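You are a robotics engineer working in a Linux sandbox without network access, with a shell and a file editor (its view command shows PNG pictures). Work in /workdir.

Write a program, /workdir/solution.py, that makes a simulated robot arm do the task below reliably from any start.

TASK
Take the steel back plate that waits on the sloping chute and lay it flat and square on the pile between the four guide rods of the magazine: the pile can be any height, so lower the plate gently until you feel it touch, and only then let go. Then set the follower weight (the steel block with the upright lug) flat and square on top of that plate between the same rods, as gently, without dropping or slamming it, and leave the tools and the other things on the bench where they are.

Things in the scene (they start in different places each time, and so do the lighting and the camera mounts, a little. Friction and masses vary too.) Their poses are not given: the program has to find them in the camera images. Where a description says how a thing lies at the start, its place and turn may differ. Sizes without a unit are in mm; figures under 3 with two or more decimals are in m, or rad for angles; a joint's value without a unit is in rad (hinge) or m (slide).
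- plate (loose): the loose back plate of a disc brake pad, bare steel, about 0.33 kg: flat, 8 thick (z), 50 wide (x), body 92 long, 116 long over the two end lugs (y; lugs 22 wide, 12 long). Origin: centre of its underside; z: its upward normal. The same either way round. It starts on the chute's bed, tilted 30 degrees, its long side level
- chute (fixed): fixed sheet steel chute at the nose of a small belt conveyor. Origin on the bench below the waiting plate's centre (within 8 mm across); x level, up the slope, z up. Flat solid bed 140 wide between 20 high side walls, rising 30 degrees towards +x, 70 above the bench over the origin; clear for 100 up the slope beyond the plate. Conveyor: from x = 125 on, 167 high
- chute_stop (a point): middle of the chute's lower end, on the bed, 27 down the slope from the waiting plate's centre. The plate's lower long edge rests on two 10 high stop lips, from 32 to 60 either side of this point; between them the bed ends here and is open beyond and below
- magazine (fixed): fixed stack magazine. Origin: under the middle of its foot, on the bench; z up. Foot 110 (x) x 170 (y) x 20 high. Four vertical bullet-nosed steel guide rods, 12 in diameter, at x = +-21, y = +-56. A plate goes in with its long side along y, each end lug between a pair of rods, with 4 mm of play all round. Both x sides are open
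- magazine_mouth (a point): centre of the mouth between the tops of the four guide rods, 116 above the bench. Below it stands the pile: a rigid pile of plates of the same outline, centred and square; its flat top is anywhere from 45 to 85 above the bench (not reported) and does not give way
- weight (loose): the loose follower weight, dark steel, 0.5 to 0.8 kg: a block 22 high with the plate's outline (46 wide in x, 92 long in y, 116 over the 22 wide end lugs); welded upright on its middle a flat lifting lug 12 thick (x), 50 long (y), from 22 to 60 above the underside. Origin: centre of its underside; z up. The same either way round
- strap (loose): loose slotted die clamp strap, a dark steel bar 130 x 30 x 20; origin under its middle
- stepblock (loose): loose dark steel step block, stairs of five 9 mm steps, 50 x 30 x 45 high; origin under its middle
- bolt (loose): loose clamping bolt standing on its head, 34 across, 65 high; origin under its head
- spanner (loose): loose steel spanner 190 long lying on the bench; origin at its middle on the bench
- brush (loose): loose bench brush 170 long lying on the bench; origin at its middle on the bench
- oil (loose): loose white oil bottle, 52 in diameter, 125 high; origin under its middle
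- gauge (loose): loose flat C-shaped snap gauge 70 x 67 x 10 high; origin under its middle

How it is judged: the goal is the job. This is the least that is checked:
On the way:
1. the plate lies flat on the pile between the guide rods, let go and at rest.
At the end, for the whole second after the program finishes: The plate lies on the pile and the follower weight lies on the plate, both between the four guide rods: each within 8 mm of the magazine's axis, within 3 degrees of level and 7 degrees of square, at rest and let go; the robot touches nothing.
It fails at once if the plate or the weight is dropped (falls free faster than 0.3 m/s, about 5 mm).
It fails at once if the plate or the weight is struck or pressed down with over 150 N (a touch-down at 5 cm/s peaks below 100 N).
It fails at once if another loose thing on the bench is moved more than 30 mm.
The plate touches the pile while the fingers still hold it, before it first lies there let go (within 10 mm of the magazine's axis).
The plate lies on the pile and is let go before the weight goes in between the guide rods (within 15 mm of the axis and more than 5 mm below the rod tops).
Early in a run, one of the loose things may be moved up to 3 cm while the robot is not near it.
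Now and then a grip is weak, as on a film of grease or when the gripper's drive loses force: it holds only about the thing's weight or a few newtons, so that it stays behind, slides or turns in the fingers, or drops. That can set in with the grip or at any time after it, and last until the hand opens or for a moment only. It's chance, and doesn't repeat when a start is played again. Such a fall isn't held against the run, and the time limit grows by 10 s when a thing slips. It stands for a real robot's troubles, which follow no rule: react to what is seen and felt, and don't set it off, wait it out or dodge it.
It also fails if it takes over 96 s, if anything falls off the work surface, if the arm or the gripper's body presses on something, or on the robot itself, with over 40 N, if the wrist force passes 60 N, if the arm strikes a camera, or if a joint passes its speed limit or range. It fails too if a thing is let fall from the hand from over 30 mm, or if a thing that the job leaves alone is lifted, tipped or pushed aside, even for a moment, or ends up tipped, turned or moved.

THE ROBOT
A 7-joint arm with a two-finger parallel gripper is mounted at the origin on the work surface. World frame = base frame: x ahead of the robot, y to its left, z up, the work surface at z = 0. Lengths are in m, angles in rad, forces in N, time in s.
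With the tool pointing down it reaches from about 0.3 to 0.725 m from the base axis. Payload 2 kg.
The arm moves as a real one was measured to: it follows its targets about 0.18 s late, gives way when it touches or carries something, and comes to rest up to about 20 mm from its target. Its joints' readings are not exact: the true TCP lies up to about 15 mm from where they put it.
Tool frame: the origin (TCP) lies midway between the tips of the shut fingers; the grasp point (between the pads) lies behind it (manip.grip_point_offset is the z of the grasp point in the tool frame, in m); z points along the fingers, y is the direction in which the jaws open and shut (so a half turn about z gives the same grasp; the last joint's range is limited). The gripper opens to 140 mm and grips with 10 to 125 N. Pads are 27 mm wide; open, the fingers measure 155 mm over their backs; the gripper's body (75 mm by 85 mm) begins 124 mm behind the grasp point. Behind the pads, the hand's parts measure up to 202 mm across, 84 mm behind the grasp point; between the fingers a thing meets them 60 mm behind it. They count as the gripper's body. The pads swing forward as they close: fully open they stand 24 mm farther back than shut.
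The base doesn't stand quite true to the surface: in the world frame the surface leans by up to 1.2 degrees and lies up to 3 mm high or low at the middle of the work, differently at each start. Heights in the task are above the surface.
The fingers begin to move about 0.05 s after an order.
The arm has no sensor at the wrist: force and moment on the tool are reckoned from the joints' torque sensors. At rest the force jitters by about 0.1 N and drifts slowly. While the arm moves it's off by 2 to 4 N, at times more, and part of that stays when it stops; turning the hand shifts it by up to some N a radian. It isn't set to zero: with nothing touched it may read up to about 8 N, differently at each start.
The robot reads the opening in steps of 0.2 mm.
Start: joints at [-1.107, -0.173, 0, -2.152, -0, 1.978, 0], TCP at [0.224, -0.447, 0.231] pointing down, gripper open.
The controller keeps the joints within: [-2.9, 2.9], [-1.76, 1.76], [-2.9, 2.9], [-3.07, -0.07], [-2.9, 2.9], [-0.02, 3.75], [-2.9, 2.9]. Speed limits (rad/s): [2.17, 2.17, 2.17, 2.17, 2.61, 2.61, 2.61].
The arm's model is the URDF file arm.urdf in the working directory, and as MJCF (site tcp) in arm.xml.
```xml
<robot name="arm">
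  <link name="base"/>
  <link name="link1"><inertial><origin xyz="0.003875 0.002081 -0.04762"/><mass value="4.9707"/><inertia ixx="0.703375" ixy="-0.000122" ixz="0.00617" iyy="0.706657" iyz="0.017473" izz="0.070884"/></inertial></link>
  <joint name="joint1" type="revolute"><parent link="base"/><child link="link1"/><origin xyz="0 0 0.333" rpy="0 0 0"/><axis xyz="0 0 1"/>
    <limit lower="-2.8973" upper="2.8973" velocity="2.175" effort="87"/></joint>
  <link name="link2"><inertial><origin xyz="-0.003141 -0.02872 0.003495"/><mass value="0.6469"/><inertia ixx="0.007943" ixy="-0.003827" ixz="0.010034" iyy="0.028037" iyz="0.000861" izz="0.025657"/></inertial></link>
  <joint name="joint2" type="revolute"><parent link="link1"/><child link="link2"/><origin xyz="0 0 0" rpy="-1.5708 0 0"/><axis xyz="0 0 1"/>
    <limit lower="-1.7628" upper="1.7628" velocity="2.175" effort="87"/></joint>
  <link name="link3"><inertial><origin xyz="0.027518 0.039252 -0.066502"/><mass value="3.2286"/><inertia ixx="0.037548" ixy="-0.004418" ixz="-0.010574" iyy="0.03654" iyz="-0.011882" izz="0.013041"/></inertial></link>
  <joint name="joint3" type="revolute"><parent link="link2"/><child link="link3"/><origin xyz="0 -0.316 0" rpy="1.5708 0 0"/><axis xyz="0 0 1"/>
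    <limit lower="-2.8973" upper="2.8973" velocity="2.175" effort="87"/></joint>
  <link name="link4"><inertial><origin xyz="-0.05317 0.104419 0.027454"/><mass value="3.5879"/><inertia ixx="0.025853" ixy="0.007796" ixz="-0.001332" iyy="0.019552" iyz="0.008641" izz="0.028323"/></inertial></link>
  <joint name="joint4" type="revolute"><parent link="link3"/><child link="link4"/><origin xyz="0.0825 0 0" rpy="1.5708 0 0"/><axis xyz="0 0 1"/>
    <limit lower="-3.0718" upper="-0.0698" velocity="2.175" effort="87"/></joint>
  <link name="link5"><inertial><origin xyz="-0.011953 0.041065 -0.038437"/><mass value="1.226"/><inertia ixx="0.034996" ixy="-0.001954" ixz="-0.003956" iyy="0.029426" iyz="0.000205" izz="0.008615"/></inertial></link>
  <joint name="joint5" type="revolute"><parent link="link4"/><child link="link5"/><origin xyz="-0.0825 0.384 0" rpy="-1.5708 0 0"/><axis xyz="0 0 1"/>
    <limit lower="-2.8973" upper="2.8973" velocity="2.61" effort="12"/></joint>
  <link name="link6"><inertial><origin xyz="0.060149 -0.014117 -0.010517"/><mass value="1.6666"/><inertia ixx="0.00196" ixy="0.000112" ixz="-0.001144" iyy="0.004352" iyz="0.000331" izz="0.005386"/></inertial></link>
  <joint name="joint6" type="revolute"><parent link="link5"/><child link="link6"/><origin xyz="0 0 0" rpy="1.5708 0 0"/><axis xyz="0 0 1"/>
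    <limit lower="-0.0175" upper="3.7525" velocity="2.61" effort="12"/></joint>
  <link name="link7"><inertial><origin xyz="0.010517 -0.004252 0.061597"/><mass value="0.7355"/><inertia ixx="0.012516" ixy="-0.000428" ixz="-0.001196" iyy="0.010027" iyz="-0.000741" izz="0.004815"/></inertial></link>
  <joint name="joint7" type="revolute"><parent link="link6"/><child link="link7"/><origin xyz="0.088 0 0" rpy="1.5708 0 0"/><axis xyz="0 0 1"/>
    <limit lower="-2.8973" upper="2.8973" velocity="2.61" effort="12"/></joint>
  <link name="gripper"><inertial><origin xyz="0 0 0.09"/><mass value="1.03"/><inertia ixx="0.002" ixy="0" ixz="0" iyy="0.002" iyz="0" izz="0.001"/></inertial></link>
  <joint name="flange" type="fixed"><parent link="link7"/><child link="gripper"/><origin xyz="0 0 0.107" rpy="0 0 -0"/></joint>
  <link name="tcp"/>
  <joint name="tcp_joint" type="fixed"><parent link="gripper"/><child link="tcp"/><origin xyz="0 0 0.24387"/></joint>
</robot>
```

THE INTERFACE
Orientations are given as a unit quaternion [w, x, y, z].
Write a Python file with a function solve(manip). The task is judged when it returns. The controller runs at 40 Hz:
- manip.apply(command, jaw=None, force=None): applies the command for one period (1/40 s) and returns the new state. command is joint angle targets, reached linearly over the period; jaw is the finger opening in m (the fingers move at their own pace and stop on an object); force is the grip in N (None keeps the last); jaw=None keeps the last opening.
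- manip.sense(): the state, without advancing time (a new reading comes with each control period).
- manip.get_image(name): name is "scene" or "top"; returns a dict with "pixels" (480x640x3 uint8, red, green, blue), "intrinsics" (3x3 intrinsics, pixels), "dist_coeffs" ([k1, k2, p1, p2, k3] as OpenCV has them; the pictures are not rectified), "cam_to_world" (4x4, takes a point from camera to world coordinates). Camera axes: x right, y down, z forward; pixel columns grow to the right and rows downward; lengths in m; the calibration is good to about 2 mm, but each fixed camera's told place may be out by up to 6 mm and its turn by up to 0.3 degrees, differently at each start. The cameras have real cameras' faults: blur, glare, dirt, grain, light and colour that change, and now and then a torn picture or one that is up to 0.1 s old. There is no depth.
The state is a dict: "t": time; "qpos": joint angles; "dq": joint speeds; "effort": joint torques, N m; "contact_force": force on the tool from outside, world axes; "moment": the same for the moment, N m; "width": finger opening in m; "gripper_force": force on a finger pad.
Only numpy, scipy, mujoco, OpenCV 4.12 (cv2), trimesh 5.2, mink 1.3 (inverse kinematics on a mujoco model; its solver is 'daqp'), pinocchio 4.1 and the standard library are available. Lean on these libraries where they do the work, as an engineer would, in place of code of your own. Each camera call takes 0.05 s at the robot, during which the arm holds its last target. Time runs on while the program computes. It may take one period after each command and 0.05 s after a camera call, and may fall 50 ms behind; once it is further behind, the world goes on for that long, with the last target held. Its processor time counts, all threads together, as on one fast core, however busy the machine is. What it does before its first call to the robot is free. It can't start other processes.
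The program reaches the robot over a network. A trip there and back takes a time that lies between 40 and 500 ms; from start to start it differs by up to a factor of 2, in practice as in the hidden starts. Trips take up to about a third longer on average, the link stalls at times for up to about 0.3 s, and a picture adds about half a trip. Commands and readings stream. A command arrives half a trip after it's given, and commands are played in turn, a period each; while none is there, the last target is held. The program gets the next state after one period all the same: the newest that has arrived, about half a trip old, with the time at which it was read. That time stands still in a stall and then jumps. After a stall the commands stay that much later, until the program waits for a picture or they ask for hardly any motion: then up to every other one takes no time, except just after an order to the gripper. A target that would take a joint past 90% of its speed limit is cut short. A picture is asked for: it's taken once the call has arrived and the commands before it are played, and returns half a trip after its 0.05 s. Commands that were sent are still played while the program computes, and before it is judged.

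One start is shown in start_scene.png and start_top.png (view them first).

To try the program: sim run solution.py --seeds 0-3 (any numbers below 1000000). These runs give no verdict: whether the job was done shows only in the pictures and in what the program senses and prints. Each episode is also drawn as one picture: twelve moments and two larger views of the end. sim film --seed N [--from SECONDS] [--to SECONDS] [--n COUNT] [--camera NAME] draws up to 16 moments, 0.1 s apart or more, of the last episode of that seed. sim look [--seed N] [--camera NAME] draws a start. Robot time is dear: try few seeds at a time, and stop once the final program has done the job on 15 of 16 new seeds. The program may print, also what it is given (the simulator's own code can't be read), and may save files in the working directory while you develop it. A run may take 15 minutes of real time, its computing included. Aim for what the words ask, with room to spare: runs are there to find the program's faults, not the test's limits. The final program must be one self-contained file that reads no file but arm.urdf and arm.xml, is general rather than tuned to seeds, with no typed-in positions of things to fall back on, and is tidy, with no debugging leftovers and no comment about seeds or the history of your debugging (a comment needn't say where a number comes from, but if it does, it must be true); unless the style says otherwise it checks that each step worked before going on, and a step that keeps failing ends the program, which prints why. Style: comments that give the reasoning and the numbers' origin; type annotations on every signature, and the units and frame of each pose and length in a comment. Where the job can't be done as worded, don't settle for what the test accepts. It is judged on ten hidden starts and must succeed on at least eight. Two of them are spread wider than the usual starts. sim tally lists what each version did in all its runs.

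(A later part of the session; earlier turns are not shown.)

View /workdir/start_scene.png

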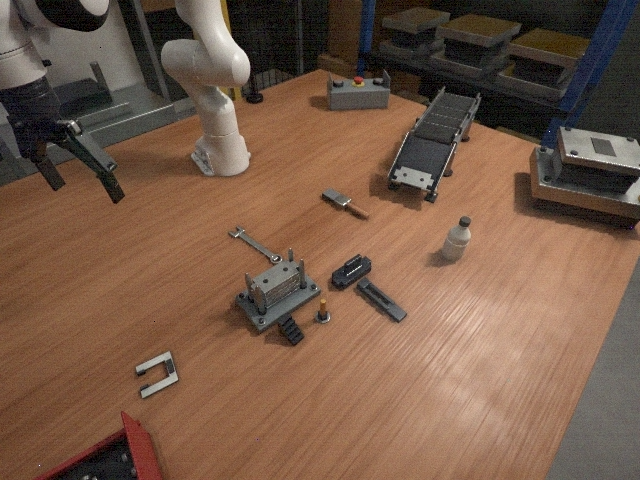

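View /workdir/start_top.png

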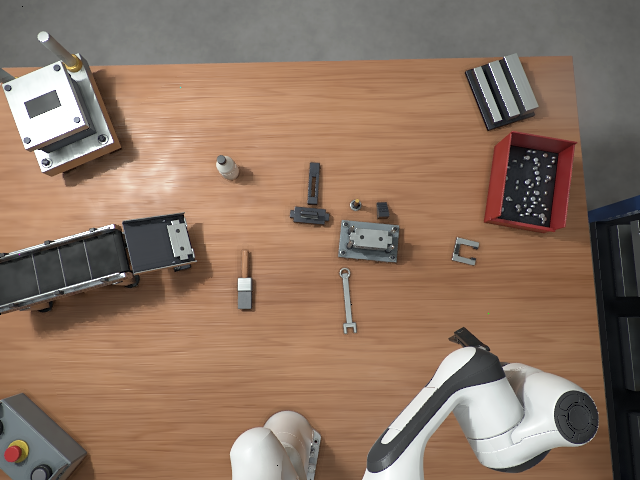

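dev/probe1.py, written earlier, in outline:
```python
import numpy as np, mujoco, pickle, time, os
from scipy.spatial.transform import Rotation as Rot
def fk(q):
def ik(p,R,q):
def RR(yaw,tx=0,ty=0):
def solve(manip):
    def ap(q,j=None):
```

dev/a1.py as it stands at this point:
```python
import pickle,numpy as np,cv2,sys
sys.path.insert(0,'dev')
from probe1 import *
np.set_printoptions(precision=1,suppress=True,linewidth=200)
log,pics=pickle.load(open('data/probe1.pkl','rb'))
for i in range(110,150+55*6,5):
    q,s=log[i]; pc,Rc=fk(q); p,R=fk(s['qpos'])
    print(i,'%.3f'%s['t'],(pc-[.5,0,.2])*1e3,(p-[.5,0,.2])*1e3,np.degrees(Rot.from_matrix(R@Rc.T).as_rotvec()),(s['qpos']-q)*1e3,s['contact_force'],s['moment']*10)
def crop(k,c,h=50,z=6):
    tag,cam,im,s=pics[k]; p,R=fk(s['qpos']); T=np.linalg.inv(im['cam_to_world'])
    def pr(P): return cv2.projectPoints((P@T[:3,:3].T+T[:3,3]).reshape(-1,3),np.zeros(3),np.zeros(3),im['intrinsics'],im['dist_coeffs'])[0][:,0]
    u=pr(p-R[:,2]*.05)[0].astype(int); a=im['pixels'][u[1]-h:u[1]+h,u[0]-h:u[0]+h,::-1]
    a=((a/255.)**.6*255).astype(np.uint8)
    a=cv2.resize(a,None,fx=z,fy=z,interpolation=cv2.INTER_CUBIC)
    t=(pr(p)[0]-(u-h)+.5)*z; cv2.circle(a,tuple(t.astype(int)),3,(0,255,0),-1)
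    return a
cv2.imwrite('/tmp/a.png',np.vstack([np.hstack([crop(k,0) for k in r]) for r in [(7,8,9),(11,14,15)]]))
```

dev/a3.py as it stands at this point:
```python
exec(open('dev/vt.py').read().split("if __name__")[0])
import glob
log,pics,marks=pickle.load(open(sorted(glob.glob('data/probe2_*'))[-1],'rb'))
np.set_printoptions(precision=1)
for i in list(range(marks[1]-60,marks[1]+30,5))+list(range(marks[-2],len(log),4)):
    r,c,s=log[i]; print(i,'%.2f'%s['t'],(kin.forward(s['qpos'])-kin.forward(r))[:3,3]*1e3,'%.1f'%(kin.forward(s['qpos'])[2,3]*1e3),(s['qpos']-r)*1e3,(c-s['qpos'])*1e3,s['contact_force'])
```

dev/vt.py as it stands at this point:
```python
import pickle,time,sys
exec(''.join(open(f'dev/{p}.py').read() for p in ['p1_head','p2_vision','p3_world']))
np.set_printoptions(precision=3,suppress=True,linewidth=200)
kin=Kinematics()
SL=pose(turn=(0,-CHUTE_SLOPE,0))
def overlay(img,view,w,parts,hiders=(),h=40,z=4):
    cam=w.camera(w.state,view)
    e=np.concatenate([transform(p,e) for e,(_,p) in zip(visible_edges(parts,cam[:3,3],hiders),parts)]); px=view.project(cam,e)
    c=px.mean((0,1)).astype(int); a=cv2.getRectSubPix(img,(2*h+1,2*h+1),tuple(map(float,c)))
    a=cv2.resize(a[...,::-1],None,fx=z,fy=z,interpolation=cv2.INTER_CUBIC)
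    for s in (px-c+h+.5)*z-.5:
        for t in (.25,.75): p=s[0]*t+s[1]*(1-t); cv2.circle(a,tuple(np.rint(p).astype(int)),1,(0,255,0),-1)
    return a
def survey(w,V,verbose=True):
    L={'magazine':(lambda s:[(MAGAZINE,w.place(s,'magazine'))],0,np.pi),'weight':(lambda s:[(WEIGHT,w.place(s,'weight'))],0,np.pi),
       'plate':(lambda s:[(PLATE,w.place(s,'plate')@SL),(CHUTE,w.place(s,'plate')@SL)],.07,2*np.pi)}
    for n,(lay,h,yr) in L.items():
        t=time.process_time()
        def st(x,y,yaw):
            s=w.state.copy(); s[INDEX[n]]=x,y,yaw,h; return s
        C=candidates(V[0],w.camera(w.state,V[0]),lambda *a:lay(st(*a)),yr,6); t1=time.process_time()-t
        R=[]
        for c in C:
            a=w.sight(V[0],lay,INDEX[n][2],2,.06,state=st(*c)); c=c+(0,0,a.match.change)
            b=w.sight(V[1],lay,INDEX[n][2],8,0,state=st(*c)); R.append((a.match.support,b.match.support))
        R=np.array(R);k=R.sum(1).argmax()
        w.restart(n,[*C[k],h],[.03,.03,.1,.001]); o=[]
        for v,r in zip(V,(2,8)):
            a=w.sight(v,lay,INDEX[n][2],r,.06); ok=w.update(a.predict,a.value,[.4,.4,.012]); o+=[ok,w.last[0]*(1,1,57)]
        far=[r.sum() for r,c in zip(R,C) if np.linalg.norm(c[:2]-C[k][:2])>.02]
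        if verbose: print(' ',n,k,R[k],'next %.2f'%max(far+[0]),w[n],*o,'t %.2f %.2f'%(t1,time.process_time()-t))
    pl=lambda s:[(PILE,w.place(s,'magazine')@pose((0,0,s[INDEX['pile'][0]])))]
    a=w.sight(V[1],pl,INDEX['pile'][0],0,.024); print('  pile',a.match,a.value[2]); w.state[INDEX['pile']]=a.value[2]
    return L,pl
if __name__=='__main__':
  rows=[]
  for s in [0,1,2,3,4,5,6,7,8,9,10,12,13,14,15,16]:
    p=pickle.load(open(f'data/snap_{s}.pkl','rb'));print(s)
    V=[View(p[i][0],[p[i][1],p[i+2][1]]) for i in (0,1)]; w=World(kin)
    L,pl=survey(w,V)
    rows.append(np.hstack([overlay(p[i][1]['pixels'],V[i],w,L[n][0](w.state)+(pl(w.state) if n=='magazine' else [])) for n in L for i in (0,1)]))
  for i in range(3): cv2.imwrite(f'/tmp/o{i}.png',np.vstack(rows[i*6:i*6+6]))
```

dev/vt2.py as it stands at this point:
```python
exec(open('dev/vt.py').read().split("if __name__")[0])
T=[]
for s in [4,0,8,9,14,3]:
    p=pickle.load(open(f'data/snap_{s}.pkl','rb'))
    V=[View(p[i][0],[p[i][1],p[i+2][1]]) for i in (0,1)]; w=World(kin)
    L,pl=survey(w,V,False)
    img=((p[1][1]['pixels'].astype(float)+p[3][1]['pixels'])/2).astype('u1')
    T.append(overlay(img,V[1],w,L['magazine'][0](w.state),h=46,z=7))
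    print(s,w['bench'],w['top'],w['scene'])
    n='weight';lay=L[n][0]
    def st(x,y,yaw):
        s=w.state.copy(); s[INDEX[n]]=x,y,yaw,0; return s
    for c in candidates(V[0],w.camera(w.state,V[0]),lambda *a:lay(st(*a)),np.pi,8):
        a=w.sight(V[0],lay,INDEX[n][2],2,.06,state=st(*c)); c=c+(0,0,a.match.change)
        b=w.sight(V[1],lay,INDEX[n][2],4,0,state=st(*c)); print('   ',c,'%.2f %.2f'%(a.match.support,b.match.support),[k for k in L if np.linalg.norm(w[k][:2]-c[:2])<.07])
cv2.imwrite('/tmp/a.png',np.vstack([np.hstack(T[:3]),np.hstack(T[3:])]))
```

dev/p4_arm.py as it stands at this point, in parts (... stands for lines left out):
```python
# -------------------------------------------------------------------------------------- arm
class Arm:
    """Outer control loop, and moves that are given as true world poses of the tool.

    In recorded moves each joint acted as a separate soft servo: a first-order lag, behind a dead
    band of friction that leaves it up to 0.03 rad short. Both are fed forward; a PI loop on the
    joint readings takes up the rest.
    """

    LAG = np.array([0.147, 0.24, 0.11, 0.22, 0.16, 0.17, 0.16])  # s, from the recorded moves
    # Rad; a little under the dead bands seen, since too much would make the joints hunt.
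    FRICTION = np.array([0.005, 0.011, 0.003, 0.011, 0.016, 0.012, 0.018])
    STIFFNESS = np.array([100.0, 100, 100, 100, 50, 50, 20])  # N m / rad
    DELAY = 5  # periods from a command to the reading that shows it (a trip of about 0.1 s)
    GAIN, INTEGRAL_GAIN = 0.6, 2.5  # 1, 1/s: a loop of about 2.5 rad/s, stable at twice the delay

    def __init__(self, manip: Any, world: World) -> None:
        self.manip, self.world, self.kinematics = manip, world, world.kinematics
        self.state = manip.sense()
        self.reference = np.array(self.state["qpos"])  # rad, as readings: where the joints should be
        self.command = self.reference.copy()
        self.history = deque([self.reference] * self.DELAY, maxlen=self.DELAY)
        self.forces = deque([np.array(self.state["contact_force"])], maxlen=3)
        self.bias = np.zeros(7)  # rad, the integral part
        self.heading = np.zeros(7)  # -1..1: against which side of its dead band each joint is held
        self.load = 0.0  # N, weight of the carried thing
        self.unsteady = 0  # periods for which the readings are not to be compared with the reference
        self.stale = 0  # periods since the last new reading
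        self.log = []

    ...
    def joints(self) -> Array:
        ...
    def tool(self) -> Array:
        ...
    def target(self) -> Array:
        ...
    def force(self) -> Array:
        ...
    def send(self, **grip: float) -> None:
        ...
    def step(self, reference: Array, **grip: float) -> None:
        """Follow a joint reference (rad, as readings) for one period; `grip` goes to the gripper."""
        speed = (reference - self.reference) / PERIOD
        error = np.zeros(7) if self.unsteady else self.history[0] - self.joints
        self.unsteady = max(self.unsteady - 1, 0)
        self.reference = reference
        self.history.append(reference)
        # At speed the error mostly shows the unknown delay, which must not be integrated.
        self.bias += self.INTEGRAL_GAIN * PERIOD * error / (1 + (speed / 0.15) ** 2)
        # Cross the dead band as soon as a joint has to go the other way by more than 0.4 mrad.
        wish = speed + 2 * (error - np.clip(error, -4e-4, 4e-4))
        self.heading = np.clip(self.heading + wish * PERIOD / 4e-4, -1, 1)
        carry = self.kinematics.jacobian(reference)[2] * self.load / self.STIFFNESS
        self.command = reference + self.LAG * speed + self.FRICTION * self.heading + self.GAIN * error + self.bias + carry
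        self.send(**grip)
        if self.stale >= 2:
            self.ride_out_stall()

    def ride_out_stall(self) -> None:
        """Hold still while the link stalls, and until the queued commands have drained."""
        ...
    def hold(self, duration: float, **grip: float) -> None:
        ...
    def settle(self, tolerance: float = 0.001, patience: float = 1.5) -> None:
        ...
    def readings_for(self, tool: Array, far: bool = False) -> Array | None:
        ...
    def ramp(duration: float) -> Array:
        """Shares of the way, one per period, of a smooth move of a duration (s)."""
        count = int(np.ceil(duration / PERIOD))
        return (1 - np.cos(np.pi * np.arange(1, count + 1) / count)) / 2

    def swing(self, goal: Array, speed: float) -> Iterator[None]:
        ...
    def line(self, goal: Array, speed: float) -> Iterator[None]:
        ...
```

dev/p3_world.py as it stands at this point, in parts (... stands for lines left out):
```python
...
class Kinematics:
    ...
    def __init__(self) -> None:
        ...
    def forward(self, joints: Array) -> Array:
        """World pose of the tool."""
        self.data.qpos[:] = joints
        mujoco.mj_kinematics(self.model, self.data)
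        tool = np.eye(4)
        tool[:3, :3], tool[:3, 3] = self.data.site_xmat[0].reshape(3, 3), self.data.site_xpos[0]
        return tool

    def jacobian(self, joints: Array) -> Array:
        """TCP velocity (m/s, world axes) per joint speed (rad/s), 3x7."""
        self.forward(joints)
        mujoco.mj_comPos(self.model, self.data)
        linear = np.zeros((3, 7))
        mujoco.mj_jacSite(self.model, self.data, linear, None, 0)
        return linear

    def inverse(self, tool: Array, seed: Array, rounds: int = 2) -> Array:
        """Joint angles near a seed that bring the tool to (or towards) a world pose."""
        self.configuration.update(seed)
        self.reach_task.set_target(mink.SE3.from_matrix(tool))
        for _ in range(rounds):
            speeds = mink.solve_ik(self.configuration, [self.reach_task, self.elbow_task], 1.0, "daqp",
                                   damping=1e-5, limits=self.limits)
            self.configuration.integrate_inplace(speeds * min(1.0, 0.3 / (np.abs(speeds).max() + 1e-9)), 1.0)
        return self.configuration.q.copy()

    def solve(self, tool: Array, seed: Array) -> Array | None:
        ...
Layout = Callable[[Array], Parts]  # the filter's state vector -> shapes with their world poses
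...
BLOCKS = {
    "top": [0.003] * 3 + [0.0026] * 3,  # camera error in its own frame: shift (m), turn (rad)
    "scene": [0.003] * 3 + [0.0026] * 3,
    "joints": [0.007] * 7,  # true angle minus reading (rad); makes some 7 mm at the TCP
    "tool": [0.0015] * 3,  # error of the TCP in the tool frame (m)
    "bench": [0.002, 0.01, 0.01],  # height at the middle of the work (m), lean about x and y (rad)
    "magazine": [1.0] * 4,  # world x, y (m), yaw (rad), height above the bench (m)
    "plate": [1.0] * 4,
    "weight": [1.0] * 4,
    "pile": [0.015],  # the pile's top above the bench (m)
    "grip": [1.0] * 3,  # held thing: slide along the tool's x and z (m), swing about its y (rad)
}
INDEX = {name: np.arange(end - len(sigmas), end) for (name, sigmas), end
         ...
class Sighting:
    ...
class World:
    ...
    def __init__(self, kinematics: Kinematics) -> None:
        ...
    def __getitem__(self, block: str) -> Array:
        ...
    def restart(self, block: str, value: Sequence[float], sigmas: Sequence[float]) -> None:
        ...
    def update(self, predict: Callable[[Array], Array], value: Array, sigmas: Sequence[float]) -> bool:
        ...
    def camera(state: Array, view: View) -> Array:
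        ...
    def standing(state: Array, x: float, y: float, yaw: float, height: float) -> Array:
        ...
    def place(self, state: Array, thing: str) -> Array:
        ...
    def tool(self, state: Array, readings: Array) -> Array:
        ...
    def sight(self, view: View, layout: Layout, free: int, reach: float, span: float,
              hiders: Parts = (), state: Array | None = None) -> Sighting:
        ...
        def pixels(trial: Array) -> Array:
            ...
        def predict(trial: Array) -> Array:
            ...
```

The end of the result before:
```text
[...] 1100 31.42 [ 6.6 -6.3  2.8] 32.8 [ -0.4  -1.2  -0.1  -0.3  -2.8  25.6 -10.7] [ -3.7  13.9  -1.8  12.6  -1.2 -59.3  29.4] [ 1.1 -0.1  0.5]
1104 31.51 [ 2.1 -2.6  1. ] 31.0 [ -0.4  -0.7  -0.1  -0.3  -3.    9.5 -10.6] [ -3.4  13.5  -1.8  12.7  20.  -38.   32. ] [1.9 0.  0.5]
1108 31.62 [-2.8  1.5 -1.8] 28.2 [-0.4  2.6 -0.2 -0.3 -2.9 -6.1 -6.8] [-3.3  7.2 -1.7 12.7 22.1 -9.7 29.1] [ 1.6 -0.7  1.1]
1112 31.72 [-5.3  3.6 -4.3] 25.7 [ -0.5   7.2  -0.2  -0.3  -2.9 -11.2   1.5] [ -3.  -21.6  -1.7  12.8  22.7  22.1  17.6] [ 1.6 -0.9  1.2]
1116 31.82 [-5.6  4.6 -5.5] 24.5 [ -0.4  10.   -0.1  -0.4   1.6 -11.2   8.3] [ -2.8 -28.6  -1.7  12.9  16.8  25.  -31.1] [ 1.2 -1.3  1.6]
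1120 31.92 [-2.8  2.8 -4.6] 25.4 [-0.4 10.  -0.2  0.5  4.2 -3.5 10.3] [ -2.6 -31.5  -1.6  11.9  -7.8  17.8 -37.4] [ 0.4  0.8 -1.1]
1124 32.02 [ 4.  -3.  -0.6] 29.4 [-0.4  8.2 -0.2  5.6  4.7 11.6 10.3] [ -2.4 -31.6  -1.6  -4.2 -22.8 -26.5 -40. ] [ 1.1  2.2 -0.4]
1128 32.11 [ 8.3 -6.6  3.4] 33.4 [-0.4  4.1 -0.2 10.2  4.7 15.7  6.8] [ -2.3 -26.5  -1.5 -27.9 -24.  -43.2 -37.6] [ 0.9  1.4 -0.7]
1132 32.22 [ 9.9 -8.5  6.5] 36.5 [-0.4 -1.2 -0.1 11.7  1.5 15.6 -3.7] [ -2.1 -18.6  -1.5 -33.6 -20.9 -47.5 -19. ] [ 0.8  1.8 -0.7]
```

```bash
cd /workdir; cat > dev/ident.py <<'E'
import pickle,glob,numpy as np
from scipy.optimize import differential_evolution
np.set_printoptions(precision=3,suppress=True,linewidth=200)
l1=pickle.load(open('data/probe1.pkl','rb'))[0]
l2,_,mk=pickle.load(open(sorted(glob.glob('data/probe2_*'))[-1],'rb')); l2=[(c,s) for r,c,s in l2][:940]
for log in (l1,l2):
  t=np.array([s['t'] for _,s in log]);C=np.array([c for c,_ in log]);Q=np.array([s['qpos'] for _,s in log]);V=np.array([s['dq'] for _,s in log])
  W=[i for i in range(12,len(t)-40,15) if np.diff(t[max(i-30,0):i+41]).max()<.06]; W=np.array(W); print(len(W))
  for j in range(7):
    def sim(x):
        dl,tau,w2,f,c,fv=[a[:,None] for a in x]
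        q=Q[W,j]+0*dl; v=V[W,j]+0*dl; cost=0; h=.025/3
        for k in range(40):
            for s in range(3):
                u=np.interp(W+k+(s+.5)/3-dl,np.arange(len(C)),C[:,j])
                a=(u-q-c)+w2*v/h; v=np.sign(a)*np.maximum(np.abs(a)-f-fv*np.tanh(np.abs(v)/.1),0)/(w2/h+tau); q=q+h*v
            cost=cost+np.sqrt((q-Q[W+k+1,j])**2+1e-6).mean(1)
        return cost/40
    o=differential_evolution(sim,[(1,9),(.03,.35),(0,.03),(0,.04),(-.03,.03),(-.01,.02)],vectorized=True,updating='deferred',maxiter=60,popsize=10,polish=False,seed=0)
    print(j,o.x*[1,1,1e3,1e3,1e3,1e3],'%.2f'%(o.fun*1e3-1))
E
python dev/ident.py; cat > dev/a4.py <<'E'
exec(open('dev/vt.py').read().split("if __name__")[0])
import glob
log,pics,marks=pickle.load(open(sorted(glob.glob('data/probe2_*'))[-1],'rb'))
w=World(kin); p=pics[0][1]; V=[View(n,[p[i]]) for i,n in enumerate(['top','scene'])]; survey(w,V)
T=[]
for tag,p,s in pics[1:]:
    sh=fingers_shape(s['width']); lay=lambda x:[(sh,w.tool(x,s['qpos']))]
    print(tag,np.abs(s['dq']).max())
    for i,n in enumerate(['top','scene']):
        if i==0 and (tag=='touch' or tag[3]==0): continue
        v=View(n,[p[i]]); a=w.sight(v,lay,INDEX['joints'][6],12 if len(T)<2 else 5,0); ok=w.update(a.predict,a.value,[.4,.4,1])
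        print('   ',n,'%.2f'%a.match.support,ok,w.last[0][:2],w.last[1][:2]); T.append(overlay(p[i]['pixels'],v,w,lay(w.state),h=32,z=6))
print(w['joints'],w['tool'],w['top'],w['scene'],w['bench'])
print(transform(np.linalg.inv(w.standing(w.state,0,0,0,0))@w.tool(w.state,s['qpos']),np.array([[0,y,-pad_setback(.08)] for y in(-.044,.044)]))*1e3)
cv2.imwrite('/tmp/a.png',np.vstack([np.hstack(T[i*4:i*4+4]) for i in range(3)]))
E
python dev/a4.py
```

View /tmp/a.png

```text
30
0 [ 2.803  0.203 21.744  8.438  1.681 -2.549] 0.72
1 [  5.554   0.227  21.719  13.407 -18.165   2.266] 2.07
2 [  8.016   0.349  28.202  13.31  -17.247  18.982] 0.27
3 [ 3.661  0.221 28.374 17.725  3.485 19.677] 3.56
4 [ 2.537  0.249 17.337 22.623  0.65  -9.957] 0.07
5 [ 6.486  0.137  7.677 24.377 -6.871 -6.245] 1.16
6 [ 1.492  0.24  29.378 29.019 -8.696  2.598] 0.81
26
0 [ 7.492  0.101  5.196  5.379 -0.827 -0.113] 1.48
1 [  7.042   0.17   21.289  11.561 -12.432  17.774] 2.02
2 [ 3.632  0.325 29.971  0.619 -2.204 -6.581] 1.64
3 [ 5.604  0.192 20.674  7.813  4.205 19.235] 3.40
4 [ 5.434  0.283 25.906 21.667  2.255  0.902] 0.75
5 [ 8.084  0.099  4.545 16.821 -7.588  2.706] 3.21
6 [ 2.848  0.234 22.364 27.675 -6.306  0.466] 2.29
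  magazine 0 [0.613 0.446] next 0.79 [ 0.694 -0.116  2.939  0.   ] True [0.   0.35 0.  ] True [-0.128 -1.968  0.731] t 0.59 0.68
  weight 0 [0.599 0.537] next 0.69 [ 0.539 -0.316  1.628 -0.   ] True [-1.486  0.595 -2.624] True [ 0.748  2.128 -0.279] t 0.54 0.60
  plate 0 [0.964 0.906] next 0.74 [0.445 0.266 1.772 0.07 ] True [ 0.221 -0.362 -0.257] True [ 0.233  1.539 -0.452] t 1.24 1.31
  pile Match(shift=array([0.  , 0.82]), change=-0.0043667484917551055, support=0.5493014325066046) 0.0606332515082449
(0.55, -0.7, 0.2, 0.55, 0) 0.013164223659587308
    top 0.65 True [1.65 1.24] [2.599 2.31 ]
    scene 0.76 True [3.89 0.35] [1.087 1.914]
(0.6, -0.25, 0.22, 0.55, 0) 0.0035586416161173663
    top 0.22 True [-1.77  0.47] [0.827 0.745]
    scene 0.65 True [-0.88  0.47] [0.72  0.722]
(0.66, -0.1, 0.2, 0.7, 0) 0.010863703897104851
    top 0.35 False [3.47 3.88] [0.65  0.593]
    scene 0.62 True [-1.53  0.82] [0.647 0.617]
(0.55, 0.2, 0.2, 0.55, 0) 0.0071231469636066575
    top 0.72 True [ 0.   -0.47] [0.639 0.646]
    scene 0.55 True [-0.23 -0.11] [0.551 0.526]
(0.55, -0.1, 0.2, 0, -1.5) 0.023422274878986696
    scene 0.69 True [ 1.23 -1.35] [1.125 0.915]
(0.62, -0.5, 0.16, 0, -1) 0.0017188474361185633
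    scene 0.70 True [0.12 0.35] [0.67  0.604]
(0.45, -0.7, 0.15, 0, 0) 0.0023070637127016284
    scene 0.73 True [0.65 0.3 ] [0.669 0.555]
touch 0.0011790871441561051
    scene 0.64 True [ 0.35 -0.88] [0.496 0.511]
[-0.     0.003  0.003 -0.003  0.018 -0.001  0.001] [-0.001  0.001 -0.001] [-0.002  0.     0.006 -0.    -0.001  0.001] [ 0.001 -0.001 -0.006 -0.    -0.    -0.   ] [-0.001  0.008 -0.008]
[[ 370.3   -252.61     0.881]
 [ 312.637 -319.085    1.163]]
```

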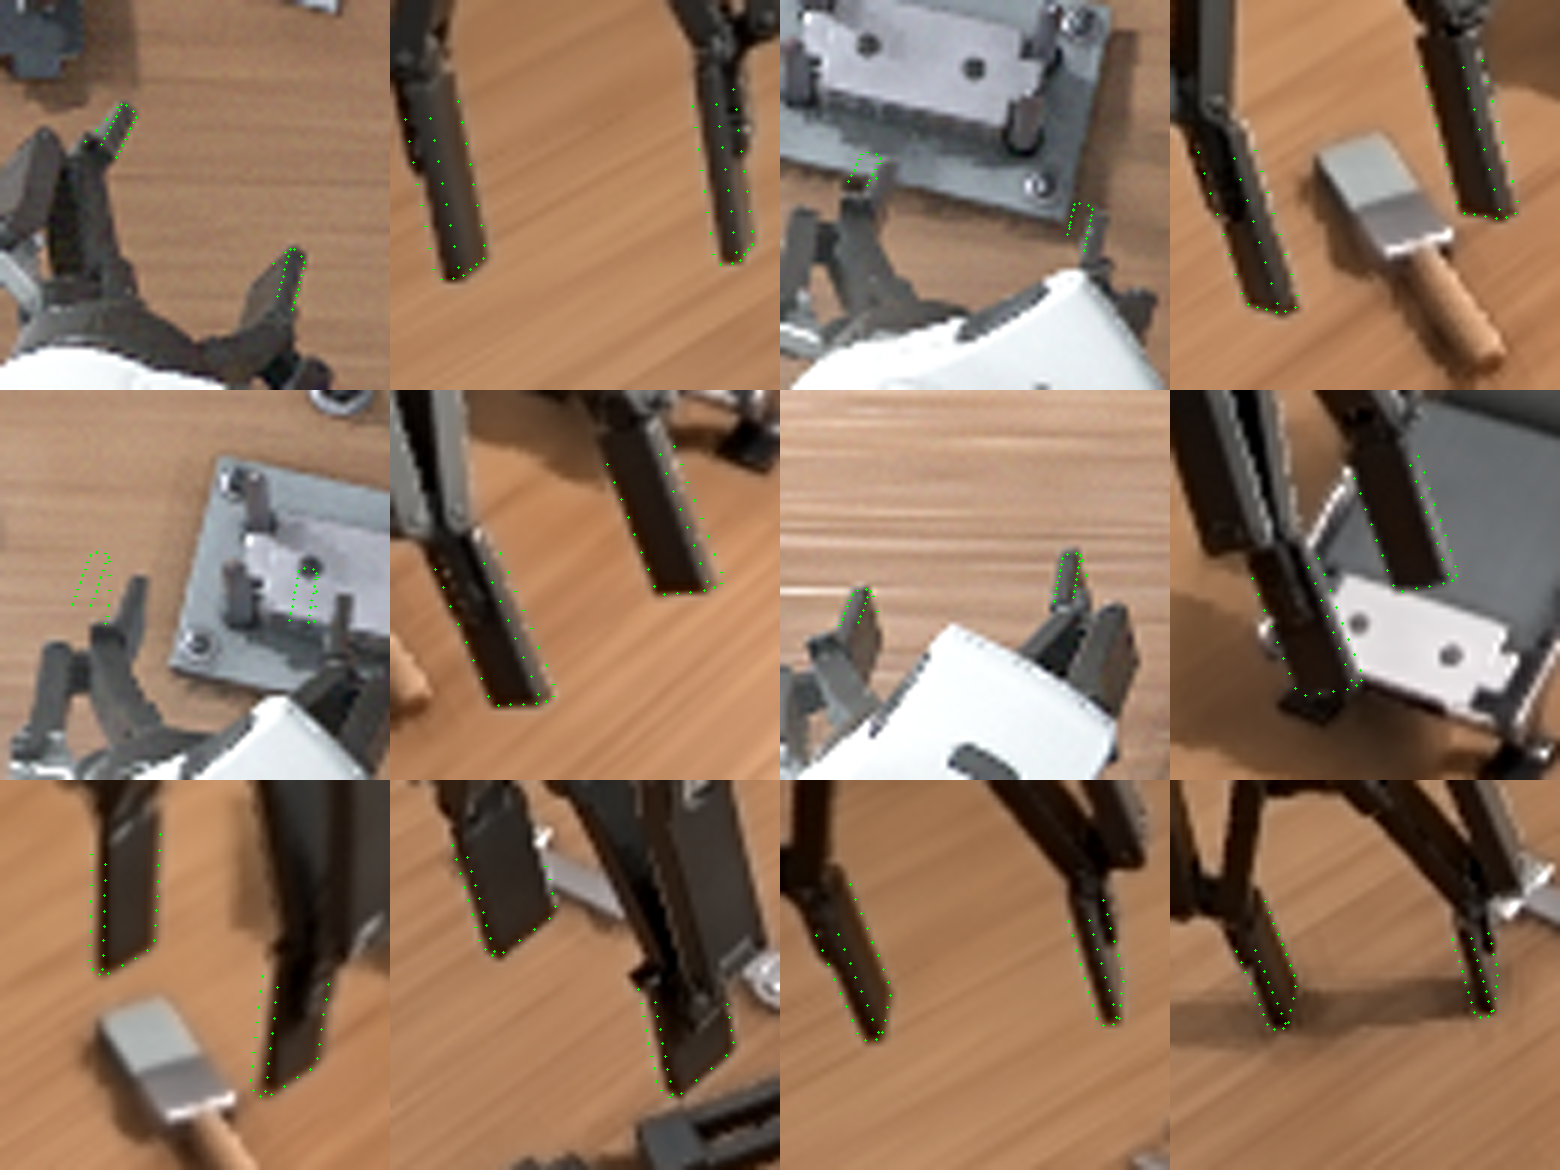

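```bash
cd /workdir; cat > dev/plot.py <<'E'
import cv2,numpy as np
def plot(series,w=1900,h=230,title=''):
    im=np.full((h,w,3),255,'u1'); a=np.array([s for s in series]); lo,hi=np.nanmin(a),np.nanmax(a); 
    Y=lambda v:(h-8-(v-lo)/(hi-lo+1e-12)*(h-16))
    cv2.line(im,(0,int(Y(0))),(w,int(Y(0))),(200,200,200))
    for x in range(0,a.shape[1],40): cv2.line(im,(int(x*w/a.shape[1]),0),(int(x*w/a.shape[1]),h),(230,230,230))
    for s,c in zip(a,[(0,0,220),(0,150,0),(220,0,0),(0,0,0),(200,0,200),(0,160,200),(150,150,0)]):
        cv2.polylines(im,[np.c_[np.arange(len(s))*w/len(s),Y(s)].astype('i4')],False,c,1,cv2.LINE_AA)
    cv2.putText(im,'%s [%.1f, %.1f]'%(title,lo,hi),(5,15),0,.55,(0,0,0)); cv2.line(im,(0,h-1),(w,h-1),(0,0,0))
    return im
E
cat > dev/a5.py <<'E'
import pickle,glob,sys;sys.path.insert(0,'dev')
from plot import *
l2,_,mk=pickle.load(open(sorted(glob.glob('data/probe2_*'))[-1],'rb'))
R=np.array([r for r,c,s in l2]);C=np.array([c for r,c,s in l2]);Q=np.array([s['qpos'] for r,c,s in l2]);V=np.array([s['dq'] for r,c,s in l2])
k=slice(40,400)
Rn=np.roll(R,-5,0)
cv2.imwrite('/tmp/a.png',np.vstack([plot([np.clip((np.roll(C,5,0)-R)[k,j]*1e3,-70,70),np.clip((Q-R)[k,j]*1e3,-70,70),np.clip(V[k,j]*200,-70,70)],title=str(j+1)) for j in range(7)]))
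E
python dev/a5.py
```

View /tmp/a.png

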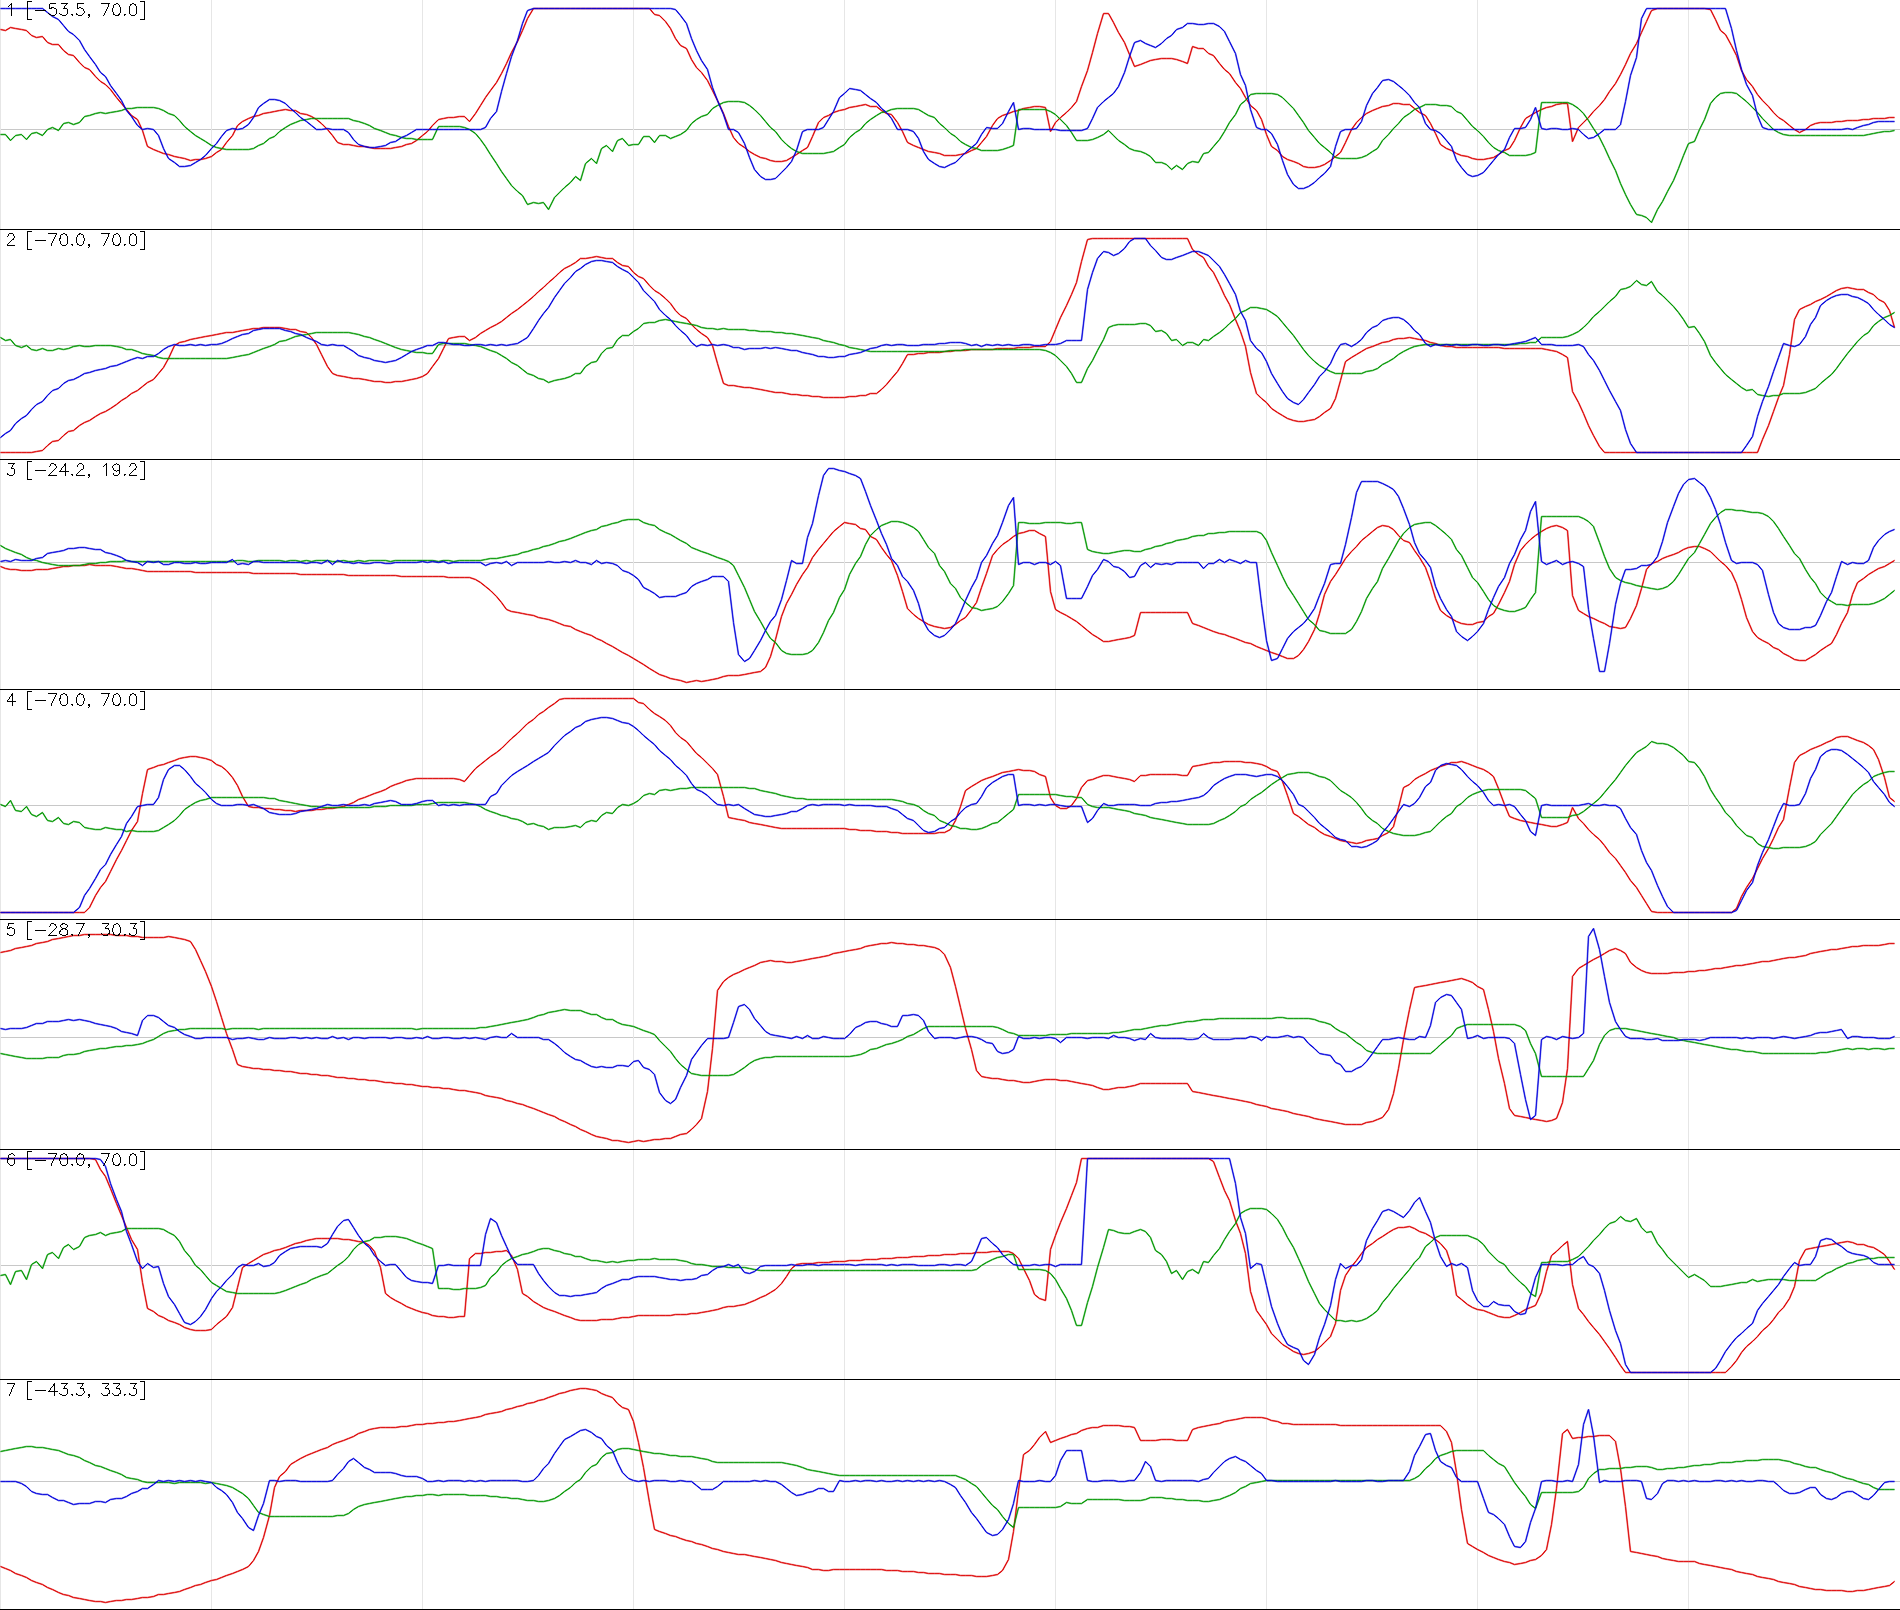

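```bash
cd /workdir; cat > dev/ident2.py <<'E'
import pickle,glob,numpy as np,sys
sys.path.insert(0,'dev')
from probe1 import m,d,fk,mujoco
from scipy.optimize import least_squares
from scipy.signal import savgol_filter
np.set_printoptions(precision=2,suppress=True,linewidth=200)
l1=pickle.load(open('data/probe1.pkl','rb'))[0]
l2,_,mk=pickle.load(open(sorted(glob.glob('data/probe2_*'))[-1],'rb')); l2=[(c,s) for r,c,s in l2][:940]
for log in (l1,l2):
  t=np.array([s['t'] for _,s in log]);C=np.array([c for c,_ in log]);Q=np.array([s['qpos'] for _,s in log]);V=np.array([s['dq'] for _,s in log])
  ok=np.array([np.diff(t[max(i-(25 if log is l2 else 50),0):i+5]).max()<.06 for i in range(len(t))])
  ts=savgol_filter(t,9,1); 
  Q=Q+V*np.clip(ts-t,-.01,.01)[:,None]
  A=savgol_filter(V,7,2,deriv=1,delta=.025,axis=0)
  for site in ('flange','tcp'):
    Js=[];In=[];G=[]
    for q,v,a in zip(Q,V,A):
      fk(q);J=np.zeros((6,7)); mujoco.mj_jac(m,d,J[:3],J[3:],d.xpos[-1].copy() if site=='flange' else d.site_xpos[0].copy(),m.nbody-1);Js.append(J)
      d.qvel[:]=0;d.qacc[:]=0;mujoco.mj_inverse(m,d);g=d.qfrc_inverse.copy()
      d.qvel[:]=v;d.qacc[:]=a;mujoco.mj_inverse(m,d);In.append(d.qfrc_inverse-g);G.append(g)
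    Js=np.array(Js);In=np.array(In);G=np.array(G)
    Kq=np.array([40,30,50,25,35,25,10.]);Dq=np.array([4,6,5,5,3,2,1.])
    def res(x):
      Cd=np.array([np.interp(np.arange(len(C))-x[0],np.arange(len(C)),C[:,j]) for j in range(7)]).T
      Kx=np.r_[[x[1]]*3,[x[2]]*3];Dx=np.r_[[x[3]]*3,[x[4]]*3]
      K=np.einsum('nij,i,nik->njk',Js,Kx,Js)+np.diag(Kq);D=np.einsum('nij,i,nik->njk',Js,Dx,Js)+np.diag(Dq+x[19:26])
      tau=np.einsum('njk,nk->nj',K,Cd-Q)-np.einsum('njk,nk->nj',D,V)-In
      r=(tau-x[5:12]*np.sign(V)-x[12:19])/np.einsum('njj->nj',K)*1e3
      return np.r_[r[(np.abs(V)>.008)&ok[:,None]],x[5:]*.3]
    o=least_squares(res,np.r_[5,400,15,37,2,np.ones(7),np.zeros(14)],loss='soft_l1',f_scale=1,x_scale='jac');x=o.x
    print(site,x[:5],np.median(np.abs(o.fun)));print(x[5:].reshape(3,7))
E
python dev/ident2.py
```

```text
flange [  7.25 381.14  15.78  38.06   1.98] 0.46721596301800483
[[ 0.78  1.16  0.55  0.93  0.45  0.57  0.5 ]
 [-0.34 -1.53 -0.55  1.12  0.45  0.07 -0.  ]
 [-1.55 -0.13  0.05  0.05  0.88  0.41 -0.11]]
tcp [  6.39 278.39  15.45  35.89   2.28] 0.774432202838251
[[ 0.61  0.83  0.41  0.52  0.55  0.85  0.48]
 [-0.19 -1.25 -0.41  1.13  0.55  0.09  0.01]
 [-0.93 -0.08  0.2   0.6   0.41  0.29  0.11]]
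flange [  7.57 380.8   14.43  34.11   1.76] 0.7143693836553151
[[ 0.75  1.14  0.66  0.98  0.83  0.54  0.5 ]
 [-0.24 -1.32 -0.34  1.07  0.03  0.11 -0.05]
 [ 0.14 -0.25  0.75  0.04  0.25  0.11 -0.07]]
tcp [  7.49 210.66  15.51  22.28   1.86] 1.674730984161206
[[ 0.67  0.75  0.65  0.7   0.86  0.82  0.52]
 [-0.25 -1.08 -0.16  0.96 -0.02  0.19 -0.05]
 [-0.53 -0.91 -5.21 -0.43  0.42 -0.22 -0.02]]
```

```bash
cd /workdir; python - <<'E'
s=open('dev/p4_arm.py').read()
a=s.index('    In recorded moves each'); b=s.index('    def __init__')
s=s[:a]+'''    The arm is soft: it acts as springs and dampers at the joints and at the flange, and its joint
    friction leaves it up to 0.03 rad short of a command. So the torque that a move needs is worked
    out and fed forward as an offset of the command; a PI loop on the readings takes up the rest.
    """

    # The arm's response, fitted to recorded moves (SI units; flange: three shifts, three turns).
    JOINT_STIFFNESS = np.array([40.0, 30, 50, 25, 35, 25, 10])
    JOINT_DAMPING = np.array([4.0, 6, 5, 5, 3, 2, 1])
    FLANGE_STIFFNESS = np.array([380.0] * 3 + [15] * 3)
    FLANGE_DAMPING = np.array([36.0] * 3 + [1.9] * 3)
    FRICTION = np.array([0.76, 1.15, 0.6, 0.95, 0.7, 0.55, 0.5])  # N m
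    DRAG = np.array([-0.3, -1.4, -0.4, 1.1, 0.2, 0.1, 0.0])  # N m that it takes to stand still
    DELAY = 7  # periods from a command to the reading that shows it
    # Tuned on a simulation of that response, with the friction and the delay varied.
    GAIN, INTEGRAL_GAIN = 0.3, 1.5  # 1, 1/s
    FRICTION_SHARE = 0.8  # a full share would make the joints hunt where friction is low
    CREEP = 0.003  # rad s of error that swing a stuck joint's friction term from zero to full
    SLACK = 4e-4  # rad of error that are let be

'''+s[b:]
a=s.index('        speed = (reference - self.reference)'); b=s.index('        self.send(**grip)\n        if self.stale >= 2')
s=s[:a]+'''        speed = (reference - self.reference) / PERIOD
        error = np.zeros(7) if self.unsteady else self.history[0] - self.joints
        self.unsteady = max(self.unsteady - 1, 0)
        self.acceleration += 0.5 * (np.clip((speed - self.speed) / PERIOD, -2, 2) - self.acceleration)
        self.reference, self.speed = reference, speed
        self.history.append(reference)
        # At speed the error mostly shows the unknown delay, which must not be integrated.
        calm = 1 / (1 + (np.abs(self.history[-1] - self.history[0]).max() / 0.04) ** 2)
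        self.bias += self.INTEGRAL_GAIN * PERIOD * calm * error
        stuck = error - np.clip(error, -self.SLACK, self.SLACK)
        self.heading = np.clip(self.heading + PERIOD * (speed / 3e-4 + stuck / self.CREEP), -1, 1)
        flange, inertia = self.kinematics.dynamics(reference)
        stiffness = np.diag(self.JOINT_STIFFNESS) + flange.T * self.FLANGE_STIFFNESS @ flange
        damping = np.diag(self.JOINT_DAMPING) + flange.T * self.FLANGE_DAMPING @ flange
        torque = (inertia @ self.acceleration + damping @ speed + self.DRAG + flange[2] * self.load
                  + self.FRICTION_SHARE * self.FRICTION * self.heading)
        self.command = reference + np.linalg.solve(stiffness, torque) + self.GAIN * error + self.bias
'''+s[b:]
s=s.replace("        self.command = self.reference.copy()\n","        self.command = self.reference.copy()\n        self.speed, self.acceleration = np.zeros(7), np.zeros(7)  # of the reference\n")
s=s.replace("return (1 - np.cos(np.pi * np.arange(1, count + 1) / count)) / 2","phase = np.arange(1, count + 1) / count\n        return phase - np.sin(2 * np.pi * phase) / (2 * np.pi) * 0.0 + ((1 - np.cos(np.pi * phase)) / 2 - phase)")
s=s.replace("phase = np.arange(1, count + 1) / count\n        return phase - np.sin(2 * np.pi * phase) / (2 * np.pi) * 0.0 + ((1 - np.cos(np.pi * phase)) / 2 - phase)","return (1 - np.cos(np.pi * np.arange(1, count + 1) / count)) / 2")
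open('dev/p4_arm.py','w').write(s)
s=open('dev/p3_world.py').read()
a=s.index('    def jacobian'); b=s.index('    def inverse')
s=s[:a]+'''    def dynamics(self, joints: Array) -> tuple[Array, Array]:
        """The flange's Jacobian (6x7: shift, then turn; world axes) and the joints' inertia matrix."""
        self.data.qpos[:] = joints
        mujoco.mj_fwdPosition(self.model, self.data)
        jacobian = np.zeros((6, 7))
        mujoco.mj_jacBody(self.model, self.data, jacobian[:3], jacobian[3:], self.model.body("gripper").id)
        inertia = np.zeros((7, 7))
        for column, unit in zip(inertia, np.eye(7)):
            mujoco.mj_mulM(self.model, self.data, column, unit)
        return jacobian, inertia

'''+s[b:]
open('dev/p3_world.py','w').write(s)
E
cat > dev/fake.py <<'E'
exec(''.join(open(f'dev/{p}.py').read() for p in ['p1_head','p2_vision','p3_world','p4_arm']))
np.set_printoptions(precision=2,suppress=True,linewidth=200)
class Fake:
    def __init__(s,seed):
        r=np.random.default_rng(seed); s.m=mujoco.MjModel.from_xml_path('arm.xml'); s.m.opt.gravity[:]=0; s.m.opt.timestep=.025/8
        s.m.dof_frictionloss[:]=Arm.FRICTION*r.uniform(.75,1.25,7); s.m.dof_solimp[:,:2]=.9999; s.m.dof_solref[:,0]=.007
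        s.m.opt.integrator=3; s.m.dof_damping[:]=Arm.JOINT_DAMPING
        s.d=mujoco.MjData(s.m); s.d.qpos[:]=[-1.107,-0.173,0,-2.152,0,1.978,0]; s.b=Arm.DRAG+r.normal(0,.2,7)
        s.q=deque([s.d.qpos.copy()]*int(r.choice([5,6,7,7,8]))); s.last=s.d.qpos.copy(); mujoco.mj_forward(s.m,s.d)
    def sense(s): return dict(t=s.d.time,qpos=s.d.qpos.copy(),dq=s.d.qvel.copy(),contact_force=np.zeros(3))
    def apply(s,c,**k):
        s.q.append(c.copy()); n=s.q.popleft(); J=np.zeros((6,7)); mujoco.mj_jacBody(s.m,s.d,J[:3],J[3:],s.m.nbody-1)
        K=np.diag(Arm.JOINT_STIFFNESS)+J.T*Arm.FLANGE_STIFFNESS@J; D=J.T*Arm.FLANGE_DAMPING@J
        for i in range(8):
            s.d.qfrc_applied[:]=K@(s.last+(n-s.last)*(i+1)/8-s.d.qpos)-D@s.d.qvel-s.b; mujoco.mj_step(s.m,s.d)
        s.last=n; return s.sense()
def lean(r,b,z,a,y=0): return pose(turn=(0,0,b))@pose((r,0,z),(0,-a,0))@pose(turn=(0,0,y))@pose(turn=(np.pi,0,0))
kin=Kinematics()
def script():
    w=World(kin);arm=Arm(Fake(0),w);refs=[];tags=[]
    def step(r,**k): arm.reference=r; refs.append(r); tags.append(tag)
    arm.step=step
    for P in [(.55,-.5,.2,.6,0),(.55,.5,.15,.4,0),(.6,-.1,.18,0,-1.5),(.6,-.5,.12,0,-.6)]:
        tag=0; list(arm.swing(arm.readings_for(lean(*P),True),.3)); arm.hold(.5); tag=1; arm.hold(.4)
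        tag=0; list(arm.line(shifted(arm.target,np.array([.003,-.002,0])),.05)); arm.hold(.3); T=arm.target
        tag=2
        for i in range(60): arm.step(arm.readings_for(shifted(T,-UP*.0006*i)))
        tag=0; arm.hold(.3); list(arm.line(shifted(arm.target,UP*.005),.05)); arm.hold(.5); tag=3; arm.hold(.3)
    return np.array(refs),np.array(tags)
refs,tags=script(); RP=np.array([kin.forward(r)[:3,3] for r in refs])
def run(x,seeds=range(4),full=False):
    out=[]
    for sd in seeds:
        arm=Arm(Fake(sd),World(kin)); arm.GAIN,arm.INTEGRAL_GAIN,arm.FRICTION_SHARE,arm.CREEP,arm.SLACK=x
        P=[]
        for r in refs: arm.step(r); P.append(kin.forward(arm.joints)[:3,3])
        e=(np.array(P)[7:]-RP[:-7])*1e3; tg=tags[7:]; n=np.linalg.norm(e,axis=1)
        out.append([np.sqrt(np.mean(n[tg==1]**2)),np.sqrt(np.mean(np.sum(e[tg==2,:2]**2,1))),np.sqrt(np.mean(n[tg==3]**2)),n.max()])
    return e if full else np.mean(out,0)
if __name__=='__main__':
    from multiprocessing import Pool
    G=list(itertools.product([0,.3,.6],[.7,1.5,2.5],[.7,.9],[.001,.003,.01],[4e-4]))
    R=Pool(4).map(run,G)
    for g,r in sorted(zip(G,R),key=lambda a:a[1][:3].sum())[:14]: print(g,r)
E
time OMP_NUM_THREADS=1 python dev/fake.py
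```

```text
(0.6, 1.5, 0.7, 0.001, 0.0004) [ 1.18  0.84  0.66 12.05]
(0.6, 1.5, 0.7, 0.003, 0.0004) [ 1.31  0.87  0.69 12.06]
(0.6, 2.5, 0.7, 0.001, 0.0004) [ 1.09  0.94  0.9  12.16]
(0.3, 2.5, 0.7, 0.001, 0.0004) [ 1.23  0.99  0.71 12.14]
(0.6, 0.7, 0.7, 0.001, 0.0004) [ 1.17  0.9   0.91 11.9 ]
(0.6, 0.7, 0.7, 0.003, 0.0004) [ 1.26  0.91  0.91 11.97]
(0.6, 2.5, 0.7, 0.003, 0.0004) [ 1.2   1.11  0.84 12.36]
(0.3, 1.5, 0.7, 0.001, 0.0004) [ 1.36  0.84  0.95 11.89]
(0.6, 1.5, 0.7, 0.01, 0.0004) [ 1.43  1.06  0.68 12.32]
(0.3, 2.5, 0.7, 0.003, 0.0004) [ 1.4   1.15  0.68 12.37]
(0.6, 0.7, 0.7, 0.01, 0.0004) [ 1.4   0.94  0.96 12.11]
(0.3, 1.5, 0.7, 0.003, 0.0004) [ 1.61  0.96  0.94 12.03]
(0.6, 1.5, 0.9, 0.001, 0.0004) [ 1.18  0.94  1.61 12.24]
(0.6, 0.7, 0.9, 0.001, 0.0004) [ 1.24  0.9   1.61 12.45]

real	0m10.634s
user	0m34.560s
sys	0m0.117s
```

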